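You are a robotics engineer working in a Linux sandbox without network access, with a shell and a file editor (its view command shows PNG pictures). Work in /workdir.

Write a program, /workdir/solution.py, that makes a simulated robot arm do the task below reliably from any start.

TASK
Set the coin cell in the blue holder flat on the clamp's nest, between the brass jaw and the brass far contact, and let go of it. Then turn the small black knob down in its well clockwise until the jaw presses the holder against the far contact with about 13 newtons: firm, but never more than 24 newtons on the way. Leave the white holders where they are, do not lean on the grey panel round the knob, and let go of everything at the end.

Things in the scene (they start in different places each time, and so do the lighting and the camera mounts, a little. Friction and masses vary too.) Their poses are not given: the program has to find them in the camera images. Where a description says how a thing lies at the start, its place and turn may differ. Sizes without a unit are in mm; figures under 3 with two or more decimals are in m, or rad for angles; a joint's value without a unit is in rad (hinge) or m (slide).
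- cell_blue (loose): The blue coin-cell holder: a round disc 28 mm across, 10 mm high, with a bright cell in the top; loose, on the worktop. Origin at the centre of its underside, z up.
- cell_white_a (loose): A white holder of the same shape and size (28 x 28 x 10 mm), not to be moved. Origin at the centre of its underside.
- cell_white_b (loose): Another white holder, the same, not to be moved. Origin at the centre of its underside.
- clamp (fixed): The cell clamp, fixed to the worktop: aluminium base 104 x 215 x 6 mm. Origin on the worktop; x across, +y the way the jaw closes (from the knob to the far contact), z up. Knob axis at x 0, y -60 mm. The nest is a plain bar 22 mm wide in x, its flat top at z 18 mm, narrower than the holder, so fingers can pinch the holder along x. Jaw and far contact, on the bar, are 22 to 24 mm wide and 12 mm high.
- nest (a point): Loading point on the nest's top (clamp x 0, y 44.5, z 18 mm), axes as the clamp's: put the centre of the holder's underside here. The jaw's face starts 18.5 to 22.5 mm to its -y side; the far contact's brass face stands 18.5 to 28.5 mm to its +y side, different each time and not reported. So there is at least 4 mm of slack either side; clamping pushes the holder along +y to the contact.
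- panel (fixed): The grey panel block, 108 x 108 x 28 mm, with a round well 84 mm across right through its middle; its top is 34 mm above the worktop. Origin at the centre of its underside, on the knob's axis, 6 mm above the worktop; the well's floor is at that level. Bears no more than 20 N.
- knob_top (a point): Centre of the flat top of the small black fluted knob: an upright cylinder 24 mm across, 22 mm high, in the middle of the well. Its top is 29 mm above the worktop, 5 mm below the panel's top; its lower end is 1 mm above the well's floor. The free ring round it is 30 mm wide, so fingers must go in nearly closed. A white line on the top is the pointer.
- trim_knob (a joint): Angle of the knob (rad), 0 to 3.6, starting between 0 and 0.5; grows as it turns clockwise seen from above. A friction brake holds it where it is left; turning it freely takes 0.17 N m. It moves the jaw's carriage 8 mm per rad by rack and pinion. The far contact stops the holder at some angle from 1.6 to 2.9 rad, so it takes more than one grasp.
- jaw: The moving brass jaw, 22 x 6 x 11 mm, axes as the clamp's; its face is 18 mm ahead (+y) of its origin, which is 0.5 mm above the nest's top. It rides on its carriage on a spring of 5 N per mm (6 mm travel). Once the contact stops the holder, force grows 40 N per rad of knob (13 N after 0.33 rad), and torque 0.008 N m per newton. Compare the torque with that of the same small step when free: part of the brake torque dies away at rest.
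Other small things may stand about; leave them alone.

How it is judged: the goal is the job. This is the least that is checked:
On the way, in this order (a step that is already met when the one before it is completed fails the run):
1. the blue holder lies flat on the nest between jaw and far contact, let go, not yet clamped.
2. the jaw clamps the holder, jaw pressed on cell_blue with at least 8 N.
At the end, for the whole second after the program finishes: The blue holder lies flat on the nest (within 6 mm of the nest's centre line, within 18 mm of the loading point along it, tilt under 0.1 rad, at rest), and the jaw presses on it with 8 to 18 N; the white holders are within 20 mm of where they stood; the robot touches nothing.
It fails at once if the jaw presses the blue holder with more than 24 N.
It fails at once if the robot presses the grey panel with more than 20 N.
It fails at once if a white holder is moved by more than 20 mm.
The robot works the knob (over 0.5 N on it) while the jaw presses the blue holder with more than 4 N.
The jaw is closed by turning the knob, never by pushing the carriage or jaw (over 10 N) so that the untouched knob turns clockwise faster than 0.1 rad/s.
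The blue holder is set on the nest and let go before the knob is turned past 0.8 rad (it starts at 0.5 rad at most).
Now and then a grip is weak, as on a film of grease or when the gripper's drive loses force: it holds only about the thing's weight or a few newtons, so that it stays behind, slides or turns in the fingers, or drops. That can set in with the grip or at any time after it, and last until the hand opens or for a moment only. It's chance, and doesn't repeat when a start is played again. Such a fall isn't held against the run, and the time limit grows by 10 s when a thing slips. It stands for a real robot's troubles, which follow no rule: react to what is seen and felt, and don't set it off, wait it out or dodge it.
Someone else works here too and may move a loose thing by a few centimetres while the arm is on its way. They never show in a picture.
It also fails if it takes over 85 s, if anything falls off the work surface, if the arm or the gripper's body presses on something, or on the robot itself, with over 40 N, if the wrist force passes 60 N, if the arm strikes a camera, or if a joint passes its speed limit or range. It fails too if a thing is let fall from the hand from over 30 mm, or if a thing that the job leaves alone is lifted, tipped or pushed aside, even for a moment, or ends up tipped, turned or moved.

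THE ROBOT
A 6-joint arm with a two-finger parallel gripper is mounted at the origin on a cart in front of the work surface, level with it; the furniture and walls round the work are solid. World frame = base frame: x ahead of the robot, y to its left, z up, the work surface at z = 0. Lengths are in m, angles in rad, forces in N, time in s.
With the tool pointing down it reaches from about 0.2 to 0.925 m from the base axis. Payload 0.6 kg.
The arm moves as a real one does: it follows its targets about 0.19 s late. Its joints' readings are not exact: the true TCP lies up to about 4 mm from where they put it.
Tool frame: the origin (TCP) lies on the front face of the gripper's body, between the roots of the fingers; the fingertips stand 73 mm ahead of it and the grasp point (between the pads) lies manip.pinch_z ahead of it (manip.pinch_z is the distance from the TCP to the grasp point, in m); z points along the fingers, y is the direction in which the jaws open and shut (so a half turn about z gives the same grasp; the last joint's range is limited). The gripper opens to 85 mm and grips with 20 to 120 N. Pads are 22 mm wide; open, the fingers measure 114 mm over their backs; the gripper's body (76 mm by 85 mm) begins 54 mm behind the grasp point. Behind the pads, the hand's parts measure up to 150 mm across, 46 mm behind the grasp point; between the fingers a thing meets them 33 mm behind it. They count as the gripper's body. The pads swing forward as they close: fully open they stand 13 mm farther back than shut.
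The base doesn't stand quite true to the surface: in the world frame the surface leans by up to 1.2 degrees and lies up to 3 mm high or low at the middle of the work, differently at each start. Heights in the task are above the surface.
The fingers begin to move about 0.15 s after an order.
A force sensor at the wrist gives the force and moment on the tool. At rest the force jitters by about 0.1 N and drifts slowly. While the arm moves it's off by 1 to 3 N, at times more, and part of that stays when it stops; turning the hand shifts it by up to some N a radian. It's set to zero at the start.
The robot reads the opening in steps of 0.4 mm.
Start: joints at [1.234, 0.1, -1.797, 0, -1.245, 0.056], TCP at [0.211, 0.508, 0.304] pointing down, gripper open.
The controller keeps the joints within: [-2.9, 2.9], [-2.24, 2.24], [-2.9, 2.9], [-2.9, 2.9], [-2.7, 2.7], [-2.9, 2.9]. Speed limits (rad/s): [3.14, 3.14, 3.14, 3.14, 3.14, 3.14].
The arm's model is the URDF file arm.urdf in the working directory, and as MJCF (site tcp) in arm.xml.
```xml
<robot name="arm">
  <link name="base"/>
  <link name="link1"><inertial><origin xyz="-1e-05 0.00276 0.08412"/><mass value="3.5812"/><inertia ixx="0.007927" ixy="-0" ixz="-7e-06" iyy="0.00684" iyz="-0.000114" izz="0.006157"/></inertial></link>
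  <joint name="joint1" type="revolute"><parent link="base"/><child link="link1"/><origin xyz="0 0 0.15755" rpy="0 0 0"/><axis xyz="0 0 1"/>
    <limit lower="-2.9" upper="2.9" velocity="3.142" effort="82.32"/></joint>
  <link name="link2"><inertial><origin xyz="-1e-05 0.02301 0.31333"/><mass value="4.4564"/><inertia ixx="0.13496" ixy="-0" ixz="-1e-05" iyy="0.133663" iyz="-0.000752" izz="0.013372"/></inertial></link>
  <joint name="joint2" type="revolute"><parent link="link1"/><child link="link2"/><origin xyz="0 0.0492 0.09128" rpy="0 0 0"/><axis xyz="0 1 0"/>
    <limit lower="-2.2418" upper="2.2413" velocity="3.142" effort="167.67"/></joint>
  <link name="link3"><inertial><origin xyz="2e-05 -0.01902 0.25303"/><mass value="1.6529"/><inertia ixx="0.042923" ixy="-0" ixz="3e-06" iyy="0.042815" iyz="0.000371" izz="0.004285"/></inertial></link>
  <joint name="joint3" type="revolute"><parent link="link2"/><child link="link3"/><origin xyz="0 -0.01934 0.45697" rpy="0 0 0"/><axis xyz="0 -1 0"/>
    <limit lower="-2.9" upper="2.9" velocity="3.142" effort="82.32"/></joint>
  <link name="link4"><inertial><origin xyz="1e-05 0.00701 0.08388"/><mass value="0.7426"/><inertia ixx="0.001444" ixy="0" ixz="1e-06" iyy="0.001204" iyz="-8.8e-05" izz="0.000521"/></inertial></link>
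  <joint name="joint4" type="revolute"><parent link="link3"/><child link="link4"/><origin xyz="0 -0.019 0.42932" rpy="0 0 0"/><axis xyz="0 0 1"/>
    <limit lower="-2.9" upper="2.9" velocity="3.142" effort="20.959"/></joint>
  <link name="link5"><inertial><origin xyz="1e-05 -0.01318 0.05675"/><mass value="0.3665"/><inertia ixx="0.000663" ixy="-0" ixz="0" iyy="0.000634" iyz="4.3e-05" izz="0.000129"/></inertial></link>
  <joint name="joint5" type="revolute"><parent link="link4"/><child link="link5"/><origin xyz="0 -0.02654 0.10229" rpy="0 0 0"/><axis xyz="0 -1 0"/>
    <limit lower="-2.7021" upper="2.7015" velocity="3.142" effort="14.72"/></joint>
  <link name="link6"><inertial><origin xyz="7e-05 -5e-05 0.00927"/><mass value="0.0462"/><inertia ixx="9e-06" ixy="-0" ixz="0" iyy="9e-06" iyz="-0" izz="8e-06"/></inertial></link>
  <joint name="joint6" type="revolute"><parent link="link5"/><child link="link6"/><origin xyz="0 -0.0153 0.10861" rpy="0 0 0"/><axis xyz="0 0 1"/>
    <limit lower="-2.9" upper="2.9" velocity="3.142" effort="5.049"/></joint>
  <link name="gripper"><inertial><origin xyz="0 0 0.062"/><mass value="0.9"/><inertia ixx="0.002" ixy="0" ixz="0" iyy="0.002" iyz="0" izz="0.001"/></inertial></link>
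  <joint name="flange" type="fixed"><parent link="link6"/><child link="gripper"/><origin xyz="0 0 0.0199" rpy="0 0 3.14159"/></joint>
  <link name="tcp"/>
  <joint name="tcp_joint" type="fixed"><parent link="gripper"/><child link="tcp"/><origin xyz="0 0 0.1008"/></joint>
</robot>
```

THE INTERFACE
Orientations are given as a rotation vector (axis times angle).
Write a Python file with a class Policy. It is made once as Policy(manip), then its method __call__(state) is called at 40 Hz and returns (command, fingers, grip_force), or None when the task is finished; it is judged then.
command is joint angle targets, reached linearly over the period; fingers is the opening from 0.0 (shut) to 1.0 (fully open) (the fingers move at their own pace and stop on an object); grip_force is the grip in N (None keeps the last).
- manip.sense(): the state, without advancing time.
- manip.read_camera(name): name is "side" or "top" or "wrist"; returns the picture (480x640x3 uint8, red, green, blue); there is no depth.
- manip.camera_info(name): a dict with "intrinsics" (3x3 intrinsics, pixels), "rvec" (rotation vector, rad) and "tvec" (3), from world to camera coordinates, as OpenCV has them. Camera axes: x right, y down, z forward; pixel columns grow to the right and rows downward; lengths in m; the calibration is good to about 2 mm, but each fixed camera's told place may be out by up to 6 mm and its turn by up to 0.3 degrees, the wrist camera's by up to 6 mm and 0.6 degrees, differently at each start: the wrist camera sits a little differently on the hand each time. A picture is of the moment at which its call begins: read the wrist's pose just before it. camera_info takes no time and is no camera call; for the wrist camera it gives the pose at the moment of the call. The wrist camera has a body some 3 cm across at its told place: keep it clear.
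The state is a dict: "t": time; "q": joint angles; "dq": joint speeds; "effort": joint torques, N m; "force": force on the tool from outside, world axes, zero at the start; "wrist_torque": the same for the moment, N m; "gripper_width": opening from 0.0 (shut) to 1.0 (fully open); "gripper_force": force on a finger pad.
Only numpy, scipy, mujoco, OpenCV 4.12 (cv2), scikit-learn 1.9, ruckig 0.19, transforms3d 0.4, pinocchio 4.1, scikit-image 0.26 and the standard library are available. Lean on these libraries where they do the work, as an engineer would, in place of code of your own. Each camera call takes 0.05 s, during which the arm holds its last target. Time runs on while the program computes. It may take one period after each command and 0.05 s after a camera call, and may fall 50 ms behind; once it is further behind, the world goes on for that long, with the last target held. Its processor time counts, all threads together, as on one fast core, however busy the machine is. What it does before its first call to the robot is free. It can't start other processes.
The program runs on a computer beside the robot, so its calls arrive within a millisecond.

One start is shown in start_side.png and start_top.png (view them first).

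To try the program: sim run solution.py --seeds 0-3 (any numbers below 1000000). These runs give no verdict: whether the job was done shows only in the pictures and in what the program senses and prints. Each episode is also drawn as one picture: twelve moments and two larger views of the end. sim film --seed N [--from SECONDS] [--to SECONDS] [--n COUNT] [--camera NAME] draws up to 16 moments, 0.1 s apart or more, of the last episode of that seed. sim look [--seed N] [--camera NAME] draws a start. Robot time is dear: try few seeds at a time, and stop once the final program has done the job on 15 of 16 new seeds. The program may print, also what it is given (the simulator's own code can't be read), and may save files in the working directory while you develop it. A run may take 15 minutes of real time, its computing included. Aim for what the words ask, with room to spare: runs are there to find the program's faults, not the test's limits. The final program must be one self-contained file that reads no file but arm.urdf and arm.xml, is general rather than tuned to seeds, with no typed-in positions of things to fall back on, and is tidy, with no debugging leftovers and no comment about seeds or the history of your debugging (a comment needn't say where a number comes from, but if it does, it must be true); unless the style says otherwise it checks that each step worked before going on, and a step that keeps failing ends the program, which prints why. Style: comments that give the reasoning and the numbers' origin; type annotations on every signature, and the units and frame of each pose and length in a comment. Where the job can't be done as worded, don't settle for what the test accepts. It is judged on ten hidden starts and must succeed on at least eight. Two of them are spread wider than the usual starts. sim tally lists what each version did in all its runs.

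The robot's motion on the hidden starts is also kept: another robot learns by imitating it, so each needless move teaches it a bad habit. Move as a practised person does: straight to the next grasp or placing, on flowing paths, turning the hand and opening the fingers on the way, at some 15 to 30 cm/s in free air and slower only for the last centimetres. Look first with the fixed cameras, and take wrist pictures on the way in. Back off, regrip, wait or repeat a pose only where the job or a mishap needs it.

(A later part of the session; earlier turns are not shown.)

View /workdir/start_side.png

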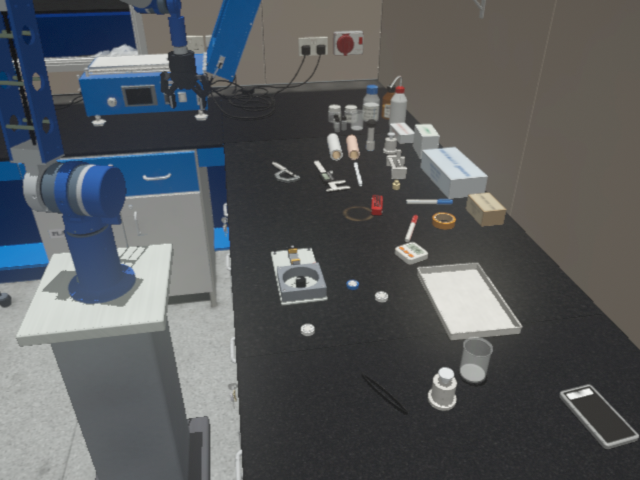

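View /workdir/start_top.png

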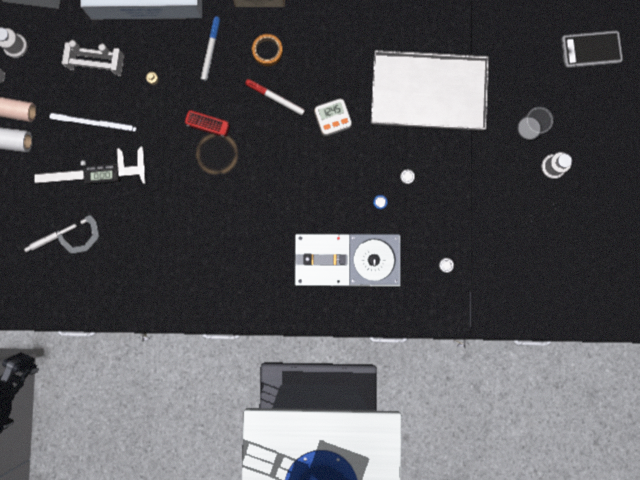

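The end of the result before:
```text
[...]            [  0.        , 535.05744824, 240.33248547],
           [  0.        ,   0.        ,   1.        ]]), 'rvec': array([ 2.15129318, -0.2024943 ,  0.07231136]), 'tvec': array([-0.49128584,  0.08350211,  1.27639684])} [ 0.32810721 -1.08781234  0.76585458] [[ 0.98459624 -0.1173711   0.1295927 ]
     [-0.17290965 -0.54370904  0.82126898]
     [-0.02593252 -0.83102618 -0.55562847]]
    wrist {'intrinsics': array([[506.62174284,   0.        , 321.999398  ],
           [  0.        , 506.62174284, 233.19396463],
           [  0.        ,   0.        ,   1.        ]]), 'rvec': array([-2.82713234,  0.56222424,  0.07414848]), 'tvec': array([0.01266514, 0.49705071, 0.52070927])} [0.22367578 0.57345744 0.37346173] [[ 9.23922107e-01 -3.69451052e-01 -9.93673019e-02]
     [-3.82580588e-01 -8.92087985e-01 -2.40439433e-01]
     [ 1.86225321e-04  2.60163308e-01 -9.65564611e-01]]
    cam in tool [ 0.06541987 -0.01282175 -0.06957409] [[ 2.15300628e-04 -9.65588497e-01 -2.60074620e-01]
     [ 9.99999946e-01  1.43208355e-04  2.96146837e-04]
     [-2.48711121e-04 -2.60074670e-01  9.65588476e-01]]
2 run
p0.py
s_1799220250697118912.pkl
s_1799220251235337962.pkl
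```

```bash
cd /workdir; cat > dev/p1.py <<'E'
import numpy as np, pickle, time, mujoco, cv2
from scipy.spatial.transform import Rotation as Rot
def down(y):
    c,s=np.cos(y),np.sin(y); return np.array([[c,s,0],[s,-c,0],[0,0,-1.]])
class Policy:
    def __init__(s,m):
        s.m=m; s.mod=mujoco.MjModel.from_xml_path('arm.xml'); s.d=mujoco.MjData(s.mod); s.g=s.run(); s.log=[]; s.pics=[]; s.f=1.;s.gf=20
    def fk(s,q):
        s.d.qpos[:]=q; mujoco.mj_kinematics(s.mod,s.d); return s.d.site_xpos[0].copy(), s.d.site_xmat[0].reshape(3,3).copy()
    def ik(s,x):
        q=s.q.copy(); J=np.zeros((6,6))
        for _ in range(4):
            p,R=s.fk(q); mujoco.mj_comPos(s.mod,s.d); mujoco.mj_jacSite(s.mod,s.d,J[:3],J[3:],0)
            q+=np.linalg.solve(J,np.r_[x[:3]-p,Rot.from_matrix(down(x[3])@R.T).as_rotvec()])
        s.q=q
    def __call__(s,st):
        s.st=st
        try: next(s.g)
        except StopIteration:
            pickle.dump((s.log,s.pics),open(f'dev/r_{time.time_ns()}.pkl','wb')); return None
        s.ik(s.x); s.log.append((st,s.x.copy(),s.f,s.q.copy())); return s.q,s.f,s.gf
    def pic(s,c,tag):
        st=s.m.sense(); i=s.m.camera_info(c); im=s.m.read_camera(c); s.pics.append((tag,c,st,i,im)); return i,im
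    def go(s,x,T,w=0.5,every=0):
        x0=s.x.copy(); n=int(T*40)
        for k in range(1,n+1):
            u=k/n; s.x=x0+(np.array(x)-x0)*(10*u**3-15*u**4+6*u**5)
            if every and k%every==0: s.pic('wrist','mov')
            yield
        for k in range(int(w*40)): yield
    def run(s):
        s.q=s.st['q'].copy(); p,R=s.fk(s.q); s.x=np.r_[p,np.arctan2(R[1,0],R[0,0])]
        i,im=s.pic('top','start'); s.pic('side','start'); s.pic('wrist','start')
        def bp(uv,z):
            R=cv2.Rodrigues(i['rvec'])[0]; C=-R.T@i['tvec']; d=R.T@np.linalg.solve(i['intrinsics'],[*uv,1]); return C+d*(z-C[2])/d[2]
        g=cv2.cvtColor(im,cv2.COLOR_RGB2GRAY)
        for c in cv2.findContours((g>80).astype('u1'),cv2.RETR_EXTERNAL,cv2.CHAIN_APPROX_NONE)[0]:
            r=cv2.minAreaRect(c); a,b=sorted(r[1])
            if 48<a<60 and 100<b<115:
                B=np.array([bp(u,.01) for u in cv2.boxPoints(r)]); cc=B.mean(0); e=max(B[1]-B[0],B[2]-B[1],key=np.linalg.norm); e*=np.sign(e[1])/np.linalg.norm(e)
        f=im.astype(int); bl=((f[...,2]-f[...,0])>50).astype('u1'); bl[:140]=0; bl[330:]=0
        v,u=np.nonzero(bl); h=bp((np.median(u),np.median(v)),.01); yaw=np.arctan2(e[1],e[0]); print(cc,yaw,h)
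        kn=cc-e*.052; ne=kn+e*.1045
        yield from s.go([*cc[:2],.25,yaw],2.5,every=20); s.pic('wrist','high')
        yield from s.go([*ne[:2],.17,yaw],1.); s.pic('wrist','nest')
        yield from s.go([*ne[:2],.125,yaw],.8); s.pic('wrist','nestlow')
        yield from s.go([*kn[:2],.15,yaw],1.); s.pic('wrist','knob')
        for k in (1,2,3):
            yield from s.go([*kn[:2],.15,yaw-k*1.05],1.); s.pic('wrist','rot')
        yield from s.go([*kn[:2],.15,yaw],2.); s.pic('wrist','knob')
        yield from s.go([*kn[:2],.125,yaw],.6); s.pic('wrist','knoblow')
        for f in (.75,.55,.45,.33,0.):
            s.f=f; yield from s.go(s.x,.1,.5); s.pic('wrist','fing')
        s.f=.55
        yield from s.go([*kn[:2],.16,yaw],.6,0)
        yield from s.go([*h[:2],.16,yaw],1.2); s.pic('wrist','hold')
        yield from s.go([*h[:2],.11,yaw],.7); s.pic('wrist','hold')
        yield from s.go([*h[:2],.088,yaw],.7); s.pic('wrist','hold')
        f0=s.st['force'][2]
        while s.st['force'][2]-f0<3 and s.x[2]>.06:
            s.x[2]-=.008/40; yield
        s.x[2]=s.fk(s.st['q'])[0][2]; print('touch',s.x)
        yield from s.go(s.x,.1,.4); s.pic('wrist','touch')
        yield from s.go(s.x+[0,0,.004,0],.3,.3); s.f=0; yield from s.go(s.x,.1,.8); s.pic('wrist','grip')
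        yield from s.go(s.x+[0,0,.05,0],.6,.3);s.pic('wrist','lift')
E
sim run dev/p1.py --seeds 0; ls dev
```

```text
seed 0: ran (30.87 s)
  peaks (forces smoothed over 0.04 s; joint_speed as a share of its limit): {'wrist_N': 9.29, 'joint_speed': 0.86}
  printed:
    [0.48513909 0.13430191 0.01      ] 1.2259842388874176 [ 0.48881028 -0.05719996  0.01      ]
    touch [ 0.48881028 -0.05719996  0.07212354  1.22598424]
seed 0 drawn, picture: /workdir/pics/film_3_0.png
1 run
p0.py
p1.py
r_1799220425204276212.pkl
s_1799220250697118912.pkl
s_1799220251235337962.pkl
```

```bash
cd /workdir; mv dev/r_1799*.pkl dev/probe0.pkl; python -c "
import pickle,cv2,numpy as np
L,P=pickle.load(open('dev/probe0.pkl','rb'))
W=[]
for k,p in enumerate(P):
    print(k,p[0],p[1],round(p[2]['t'],3),p[2]['gripper_width'])
    im=p[4][...,::-1].copy(); cv2.imwrite(f'/tmp/p{k}.png',im); cv2.putText(im,f'{k} {p[0]}',(5,20),0,.7,(0,255,0),2); W.append(im)
W=W[3:]
while len(W)%12: W.append(W[0]*0)
for j in range(len(W)//12): cv2.imwrite(f'/tmp/m{j}.png',np.vstack([np.hstack(W[j*12+k*3:j*12+k*3+3]) for k in range(4)]))
"
```

View /tmp/m0.png

View /tmp/m1.png

```text
0 start top 0.0 0.9986065573770491
1 start side 0.05 0.9986065573770491
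2 start wrist 0.1 0.9986065573770491
3 mov wrist 0.625 0.9986065573770491
4 mov wrist 1.175 0.9986065573770491
5 mov wrist 1.725 0.9986065573770491
6 mov wrist 2.275 0.9986065573770491
7 mov wrist 2.825 0.9986065573770491
8 high wrist 3.4 0.9986065573770491
9 nest wrist 4.95 0.9986065573770491
10 nestlow wrist 6.3 0.9986065573770491
11 knob wrist 7.85 0.9986065573770491
12 rot wrist 9.4 0.9986065573770491
13 rot wrist 10.95 0.9986065573770491
14 rot wrist 12.5 0.9986065573770491
15 knob wrist 15.05 0.9986065573770491
16 knoblow wrist 16.2 0.9986065573770491
17 fing wrist 16.85 0.7501053864168619
18 fing wrist 17.5 0.5522248243559719
19 fing wrist 18.15 0.450983606557377
20 fing wrist 18.8 0.3313348946135831
21 fing wrist 19.45 0.0
22 hold wrist 21.8 0.5522248243559719
23 hold wrist 23.05 0.5522248243559719
24 hold wrist 24.3 0.5522248243559719
25 touch wrist 27.025 0.5522248243559719
26 grip wrist 28.575 0.2991217798594848
27 lift wrist 29.525 0.2991217798594848
```

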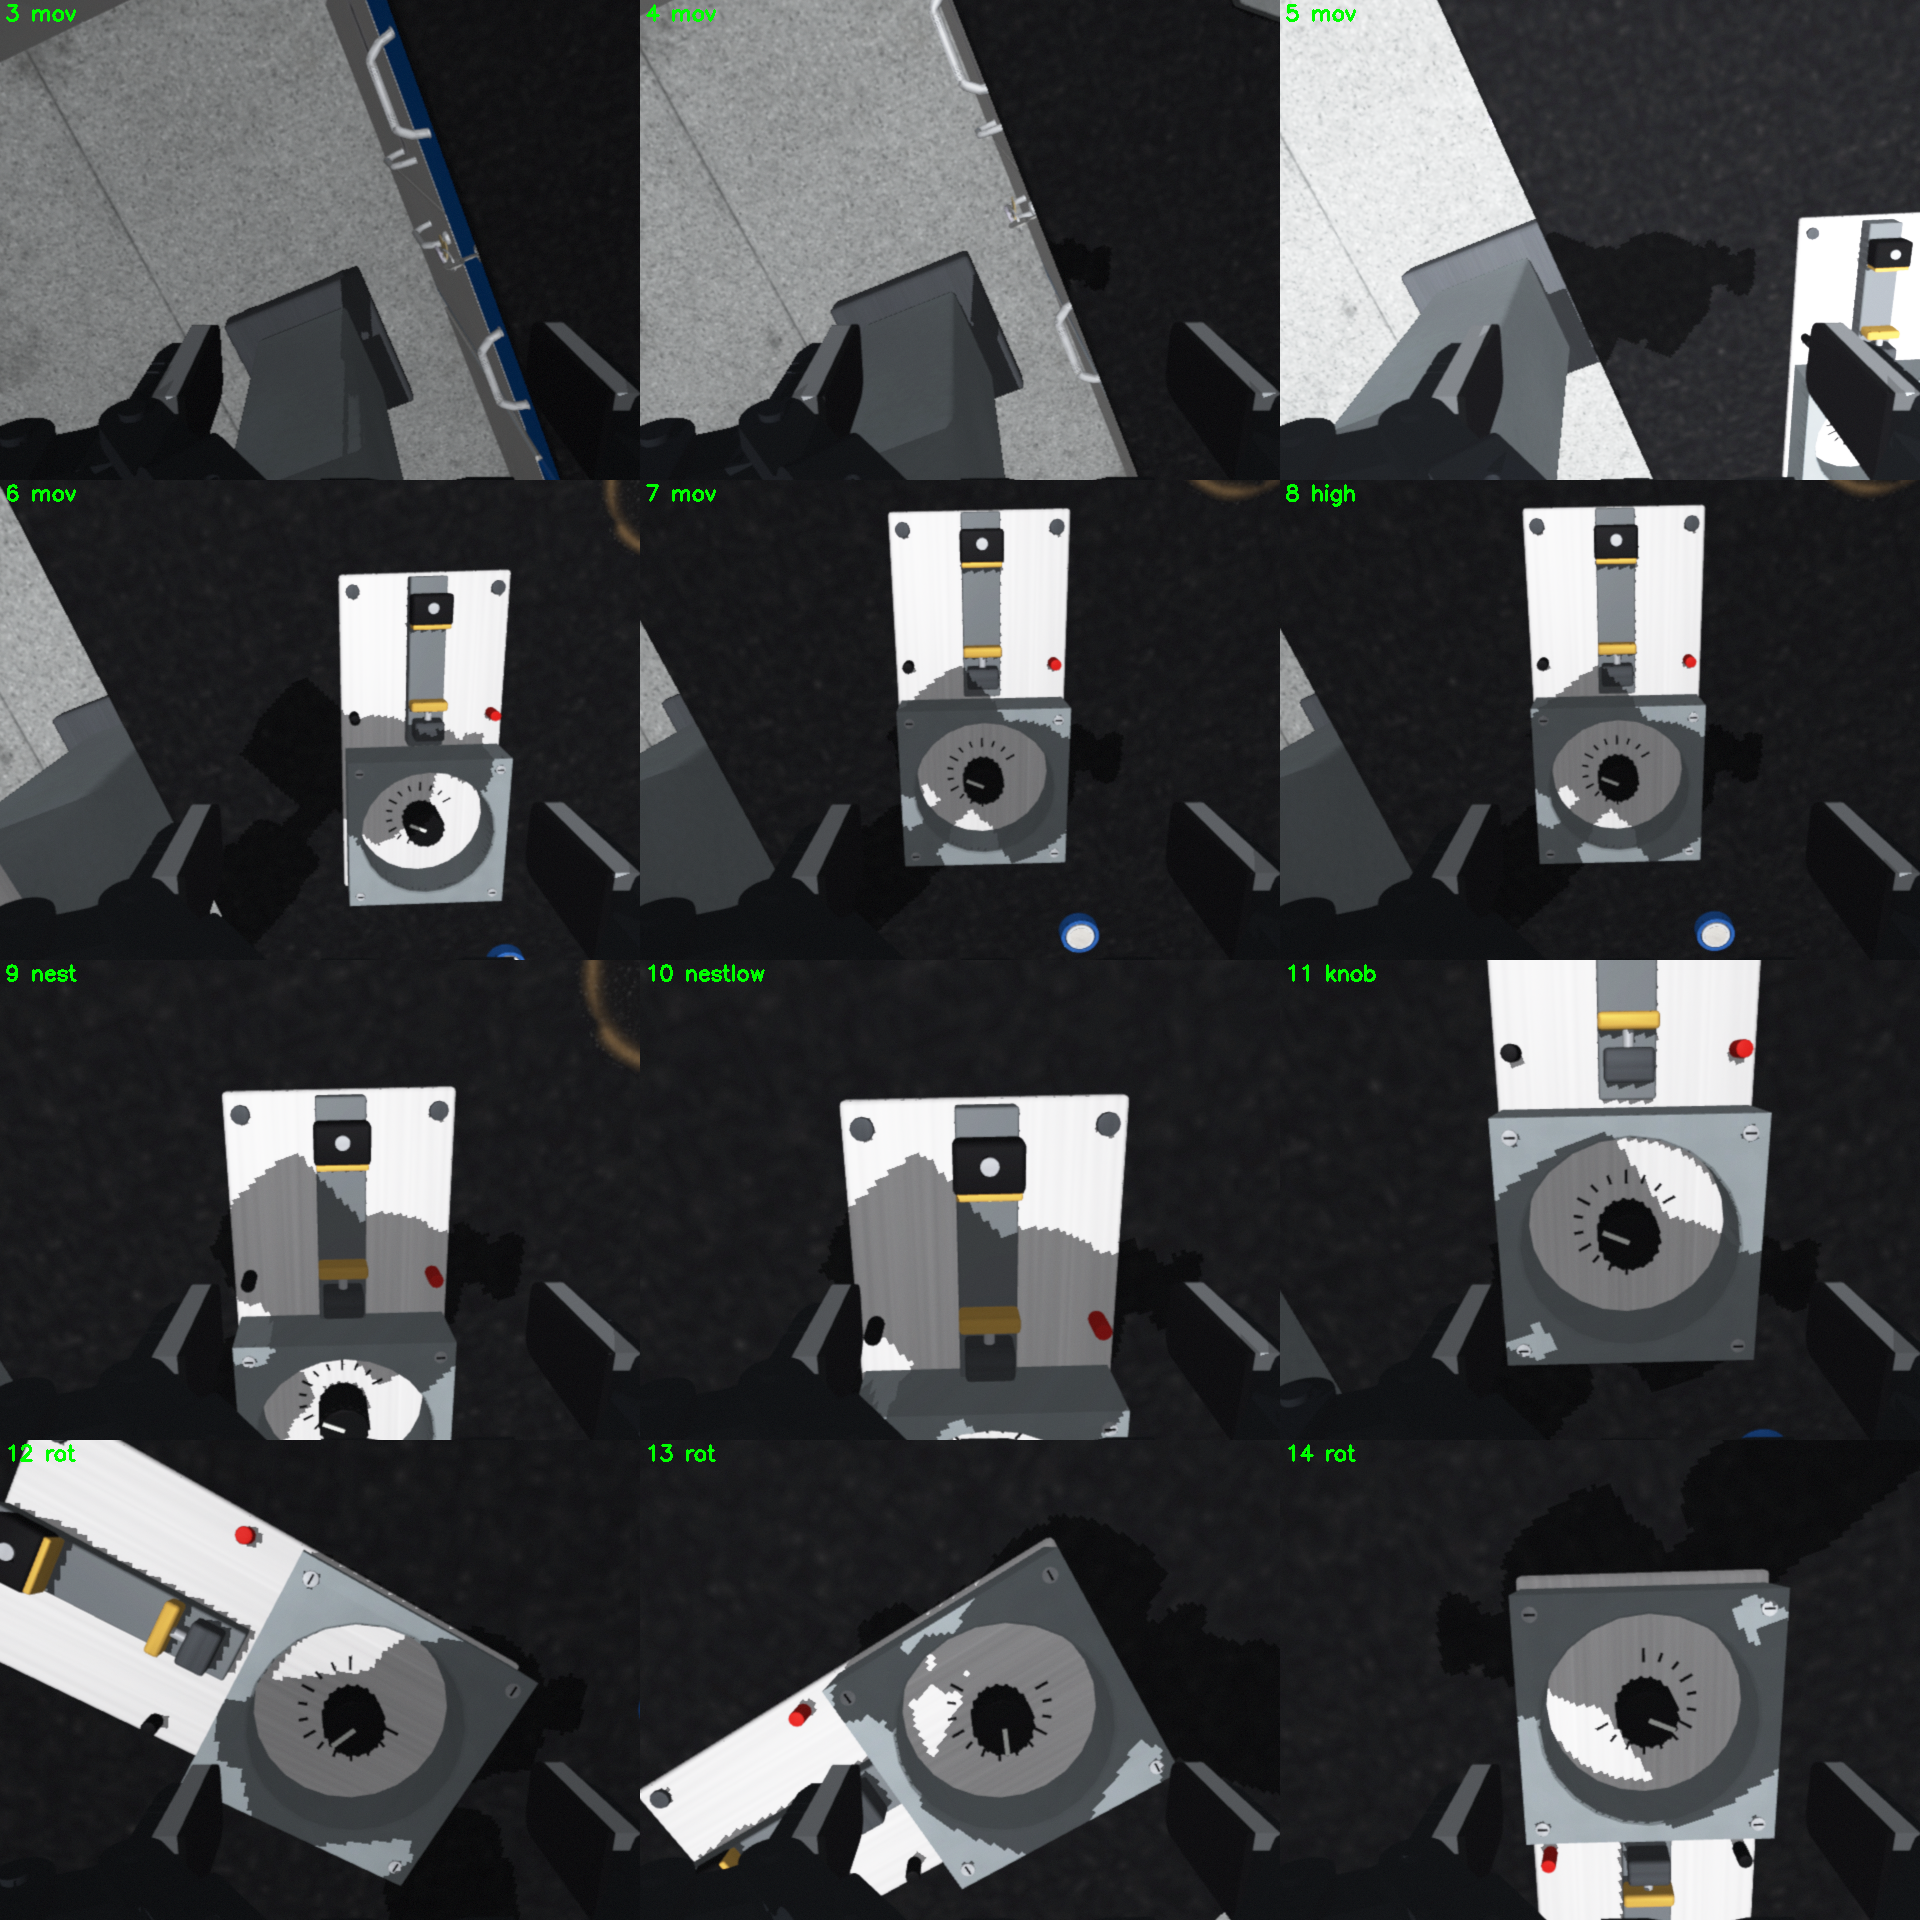

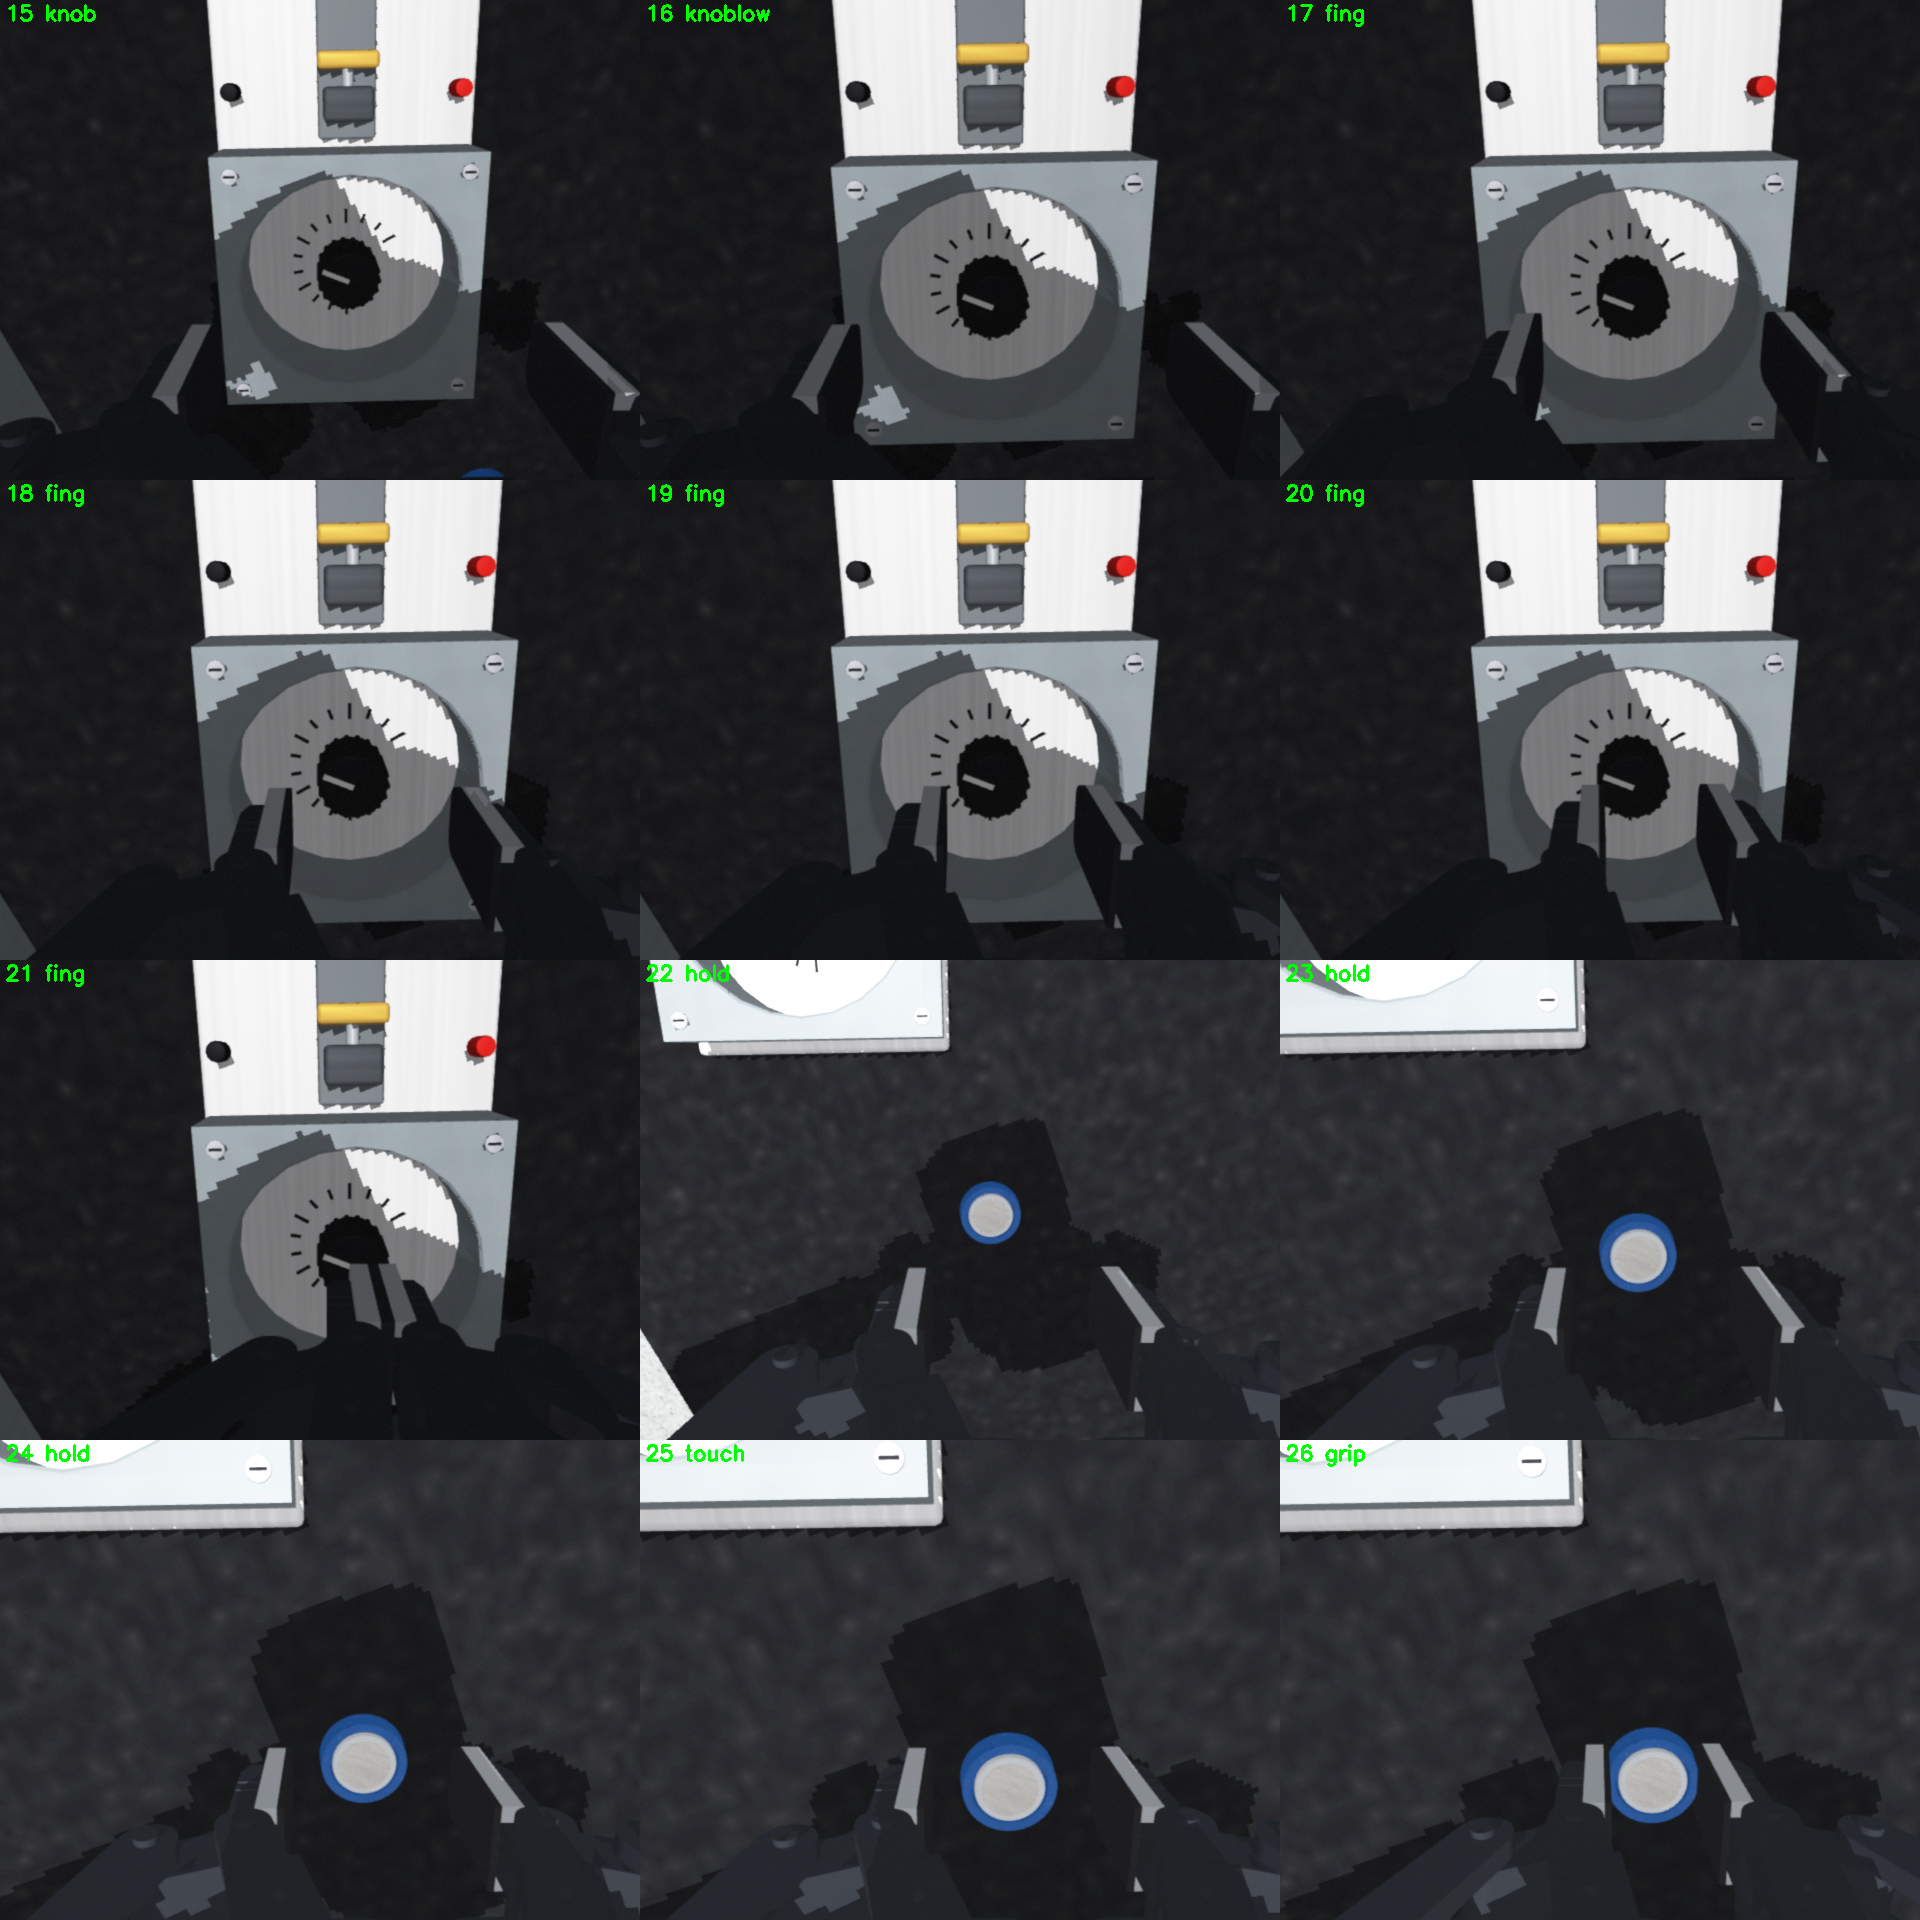

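```bash
cd /workdir; ls . dev; python -c "import matplotlib; print(matplotlib.__version__)"; cat > dev/util.py <<'E'
import numpy as np, cv2, mujoco, pickle
mod=mujoco.MjModel.from_xml_path('/workdir/arm.xml'); d=mujoco.MjData(mod)
def fk(q):
    d.qpos[:]=q; mujoco.mj_kinematics(mod,d); T=np.eye(4); T[:3,3]=d.site_xpos[0]; T[:3,:3]=d.site_xmat[0].reshape(3,3); return T
def plot(rows,fn,W=1400,H=200):
    out=[]; cols=[(0,0,220),(0,150,0),(220,0,0),(0,150,200),(160,0,160),(90,90,90)]
    for name,t,Y in rows:
        Y=np.asarray(Y,float).reshape(len(t),-1); t=np.asarray(t); im=np.full((H,W,3),255,'u1'); lo,hi=np.nanmin(Y),np.nanmax(Y)+1e-9
        X=70+(t-t[0])/(t[-1]-t[0])*(W-80)
        for v in np.linspace(lo,hi,5):
            y=int(H-15-(v-lo)/(hi-lo)*(H-30)); cv2.line(im,(70,y),(W,y),(220,)*3); cv2.putText(im,f'{v:.4g}',(0,y+4),0,.4,(0,0,0))
        for v in np.linspace(t[0],t[-1],11):
            x=int(70+(v-t[0])/(t[-1]-t[0])*(W-80)); cv2.line(im,(x,0),(x,H),(220,)*3); cv2.putText(im,f'{v:.2f}',(x-15,H-2),0,.4,(0,0,0))
        for k in range(Y.shape[1]): cv2.polylines(im,[np.c_[X,H-15-(Y[:,k]-lo)/(hi-lo)*(H-30)].astype('i4')],False,cols[k%6],1,cv2.LINE_AA)
        cv2.putText(im,name,(80,14),0,.5,(0,0,0)); out.append(im)
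    cv2.imwrite(fn,np.vstack(out))
E
cd dev; python -c "
from util import *
L,P=pickle.load(open('probe0.pkl','rb'))
t=np.array([l[0]['t'] for l in L]); g=lambda k:np.array([l[0][k] for l in L])
X=np.array([l[1] for l in L]); M=np.array([fk(q)[:3,3] for q in g('q')]); Q=np.array([l[3] for l in L])
plot([('F',t,g('force')),('T',t,g('wrist_torque')),('Tz',t,g('wrist_torque')[:,2]),('eff6',t,g('effort')[:,5]),('err mm',t,np.clip((M-X[:,:3])*1e3,-3,3)),('q6',t,np.c_[g('q')[:,5],Q[:,5]]),('w',t,np.c_[g('gripper_width'),[l[2] for l in L]]),('gf',t,g('gripper_force'))],'/tmp/a.png')
for i in range(len(t)):
  if 26<t[i]<27.1 or 27.6<t[i]<28.4: print(round(t[i],3),(X[i,2]*1e3).round(2),(M[i,2]*1e3).round(2),g('force')[i].round(2),round(L[i][0]['gripper_width'],3),round(L[i][0]['gripper_force'],1))
print((g('dq')).max(0),g('dq').min(0))
ims=[cv2.resize(P[k][4][290:440,130:640,::-1],None,fx=3,fy=3,interpolation=cv2.INTER_CUBIC) for k in (2,22,26)]
cv2.imwrite('/tmp/b.png',(255*(np.vstack(ims)/255)**.6).astype('u1'))
"
```

View /tmp/a.png

View /tmp/b.png

```text
.:
arm.urdf
arm.xml
dev
pics
start_side.png
start_top.png

dev:
p0.py
p1.py
probe0.pkl
s_1799220250697118912.pkl
s_1799220251235337962.pkl
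26.025 74.4 76.06 [-0.33  0.21  0.32] 0.552 0.0
26.05 74.2 75.86 [-0.11  0.09  0.4 ] 0.552 0.0
26.075 74.0 75.66 [0.06 0.   0.27] 0.552 0.0
26.1 73.8 75.46 [-0.1   0.01  0.65] 0.552 0.0
26.125 73.6 75.26 [0.13 0.06 0.29] 0.552 0.0
26.15 73.4 75.06 [-0.   -0.14  0.18] 0.552 0.0
26.175 73.2 74.86 [-0.03  0.21 -0.06] 0.552 0.0
26.2 73.0 74.66 [-0.35 -0.08  0.  ] 0.552 0.0
26.225 72.8 74.46 [-0.1   0.17  0.35] 0.552 0.0
26.25 72.6 74.26 [0.09 0.13 0.33] 0.552 0.0
26.275 72.4 74.06 [-0.32 -0.09  0.22] 0.552 0.0
26.3 72.2 73.86 [ 0.06  0.25 -0.11] 0.552 0.0
26.325 72.0 73.66 [-0.24  0.05  0.22] 0.552 0.0
26.35 71.8 73.46 [ 0.08 -0.    0.21] 0.552 0.0
26.375 71.6 73.26 [ 0.19 -0.08  0.25] 0.552 0.0
26.4 71.4 73.06 [ 0.01 -0.03  0.27] 0.552 0.0
26.425 71.2 72.86 [-0.03 -0.12 -0.1 ] 0.552 0.0
26.45 71.0 72.66 [-0.09  0.01  0.08] 0.552 0.0
26.475 70.8 72.46 [-0.21 -0.11  0.17] 0.552 0.0
26.5 70.6 72.26 [-0.16  0.16  0.39] 0.552 0.0
26.525 72.12 72.12 [-1.    0.53  4.8 ] 0.552 2.4
26.55 72.12 72.08 [-1.44  0.24  8.37] 0.552 4.4
26.575 72.12 72.07 [-1.58  0.43  9.69] 0.552 4.8
26.6 72.12 72.07 [-1.98  0.33  9.51] 0.552 4.6
26.625 72.12 72.07 [-1.65  0.14  9.69] 0.552 4.7
26.65 72.12 72.07 [-1.76  0.35  9.55] 0.552 4.7
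26.675 72.12 72.07 [-1.58  0.46  9.27] 0.552 4.6
26.7 72.12 72.07 [-1.47  0.56  8.98] 0.552 4.4
26.725 72.12 72.08 [-1.34  0.49  8.8 ] 0.552 4.2
26.75 72.12 72.08 [-1.33  0.45  8.38] 0.552 4.1
26.775 72.12 72.08 [-1.34  0.57  8.11] 0.552 4.0
26.8 72.12 72.08 [-1.28  0.17  8.01] 0.552 4.0
26.825 72.12 72.08 [-1.24  0.29  8.02] 0.552 3.9
26.85 72.12 72.08 [-1.39  0.55  8.02] 0.552 3.9
26.875 72.12 72.08 [-1.06  0.36  7.96] 0.552 3.8
26.9 72.12 72.08 [-1.23  0.12  7.9 ] 0.552 3.8
26.925 72.12 72.08 [-1.27  0.53  7.78] 0.552 3.8
26.95 72.12 72.08 [-1.15  0.15  7.65] 0.552 3.8
26.975 72.12 72.08 [-1.14  0.45  7.69] 0.552 3.8
27.0 72.12 72.09 [-1.21  0.58  7.79] 0.552 3.8
27.025 72.14 72.08 [-1.18  0.16  7.64] 0.552 3.8
27.625 76.12 75.42 [0.06 0.05 0.3 ] 0.552 0.0
27.65 76.12 75.49 [-0.08  0.06  0.1 ] 0.552 0.0
27.675 76.12 75.56 [-0.16  0.36 -0.06] 0.552 0.0
27.7 76.12 75.63 [-0.06 -0.01 -0.01] 0.552 0.0
27.725 76.12 75.68 [-0.16  0.25 -0.02] 0.552 0.0
27.75 76.12 75.74 [-0.18  0.07  0.14] 0.552 0.0
27.775 76.12 75.79 [-0.16  0.15 -0.02] 0.552 0.0
27.8 76.12 75.84 [0.   0.27 0.15] 0.552 0.0
27.825 76.12 75.88 [-0.23  0.1   0.08] 0.552 0.0
27.85 76.12 75.91 [-0.33  0.21 -0.02] 0.52 0.0
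27.875 76.12 75.94 [-0.15  0.07  0.01] 0.483 0.0
27.9 76.12 75.96 [-0.21 -0.02  0.03] 0.437 0.0
27.925 76.12 75.99 [-0.22 -0.01  0.02] 0.396 0.0
27.95 76.12 76.0 [ 0.02 -0.06  0.21] 0.35 0.0
27.975 76.12 76.03 [-1.45  0.54  3.5 ] 0.308 10.1
28.0 76.12 76.18 [-0.12  0.18  1.43] 0.299 20.8
28.025 76.12 76.22 [ 0.01  0.25 -0.04] 0.299 20.7
28.05 76.12 76.23 [-0.17  0.06  0.22] 0.299 20.7
28.075 76.12 76.21 [-0.29  0.16  0.26] 0.299 20.7
28.1 76.12 76.23 [0.18 0.13 0.14] 0.299 20.7
28.125 76.12 76.21 [ 0.05  0.44 -0.43] 0.299 20.7
28.15 76.12 76.23 [ 0.14  0.05 -0.52] 0.299 20.7
28.175 76.12 76.22 [-0.05  0.06 -0.01] 0.299 20.7
28.2 76.12 76.21 [-0.25  0.18 -0.38] 0.299 20.7
28.225 76.12 76.23 [-0.03  0.16  0.03] 0.299 20.7
28.25 76.12 76.22 [-0.11  0.06 -0.35] 0.299 20.7
28.275 76.12 76.22 [-0.07  0.14 -0.21] 0.299 20.7
28.3 76.12 76.22 [-0.11  0.35 -0.07] 0.299 20.7
28.325 76.12 76.22 [-0.03 -0.05 -0.11] 0.299 20.7
28.35 76.12 76.22 [-0.2  -0.03 -0.19] 0.299 20.7
28.375 76.12 76.22 [0.07 0.03 0.05] 0.299 20.7
[0.13849438 0.28594201 0.08346257 0.00471824 0.26957709 1.70046125] [-0.71410564 -0.27912919 -0.25213279 -0.00608277 -0.27810759 -2.71138993]
Traceback (most recent call last):
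  File "<string>", line 1, in <module>
    import matplotlib; print(matplotlib.__version__)
    ^^^^^^^^^^^^^^^^^
ModuleNotFoundError: No module named 'matplotlib'
```

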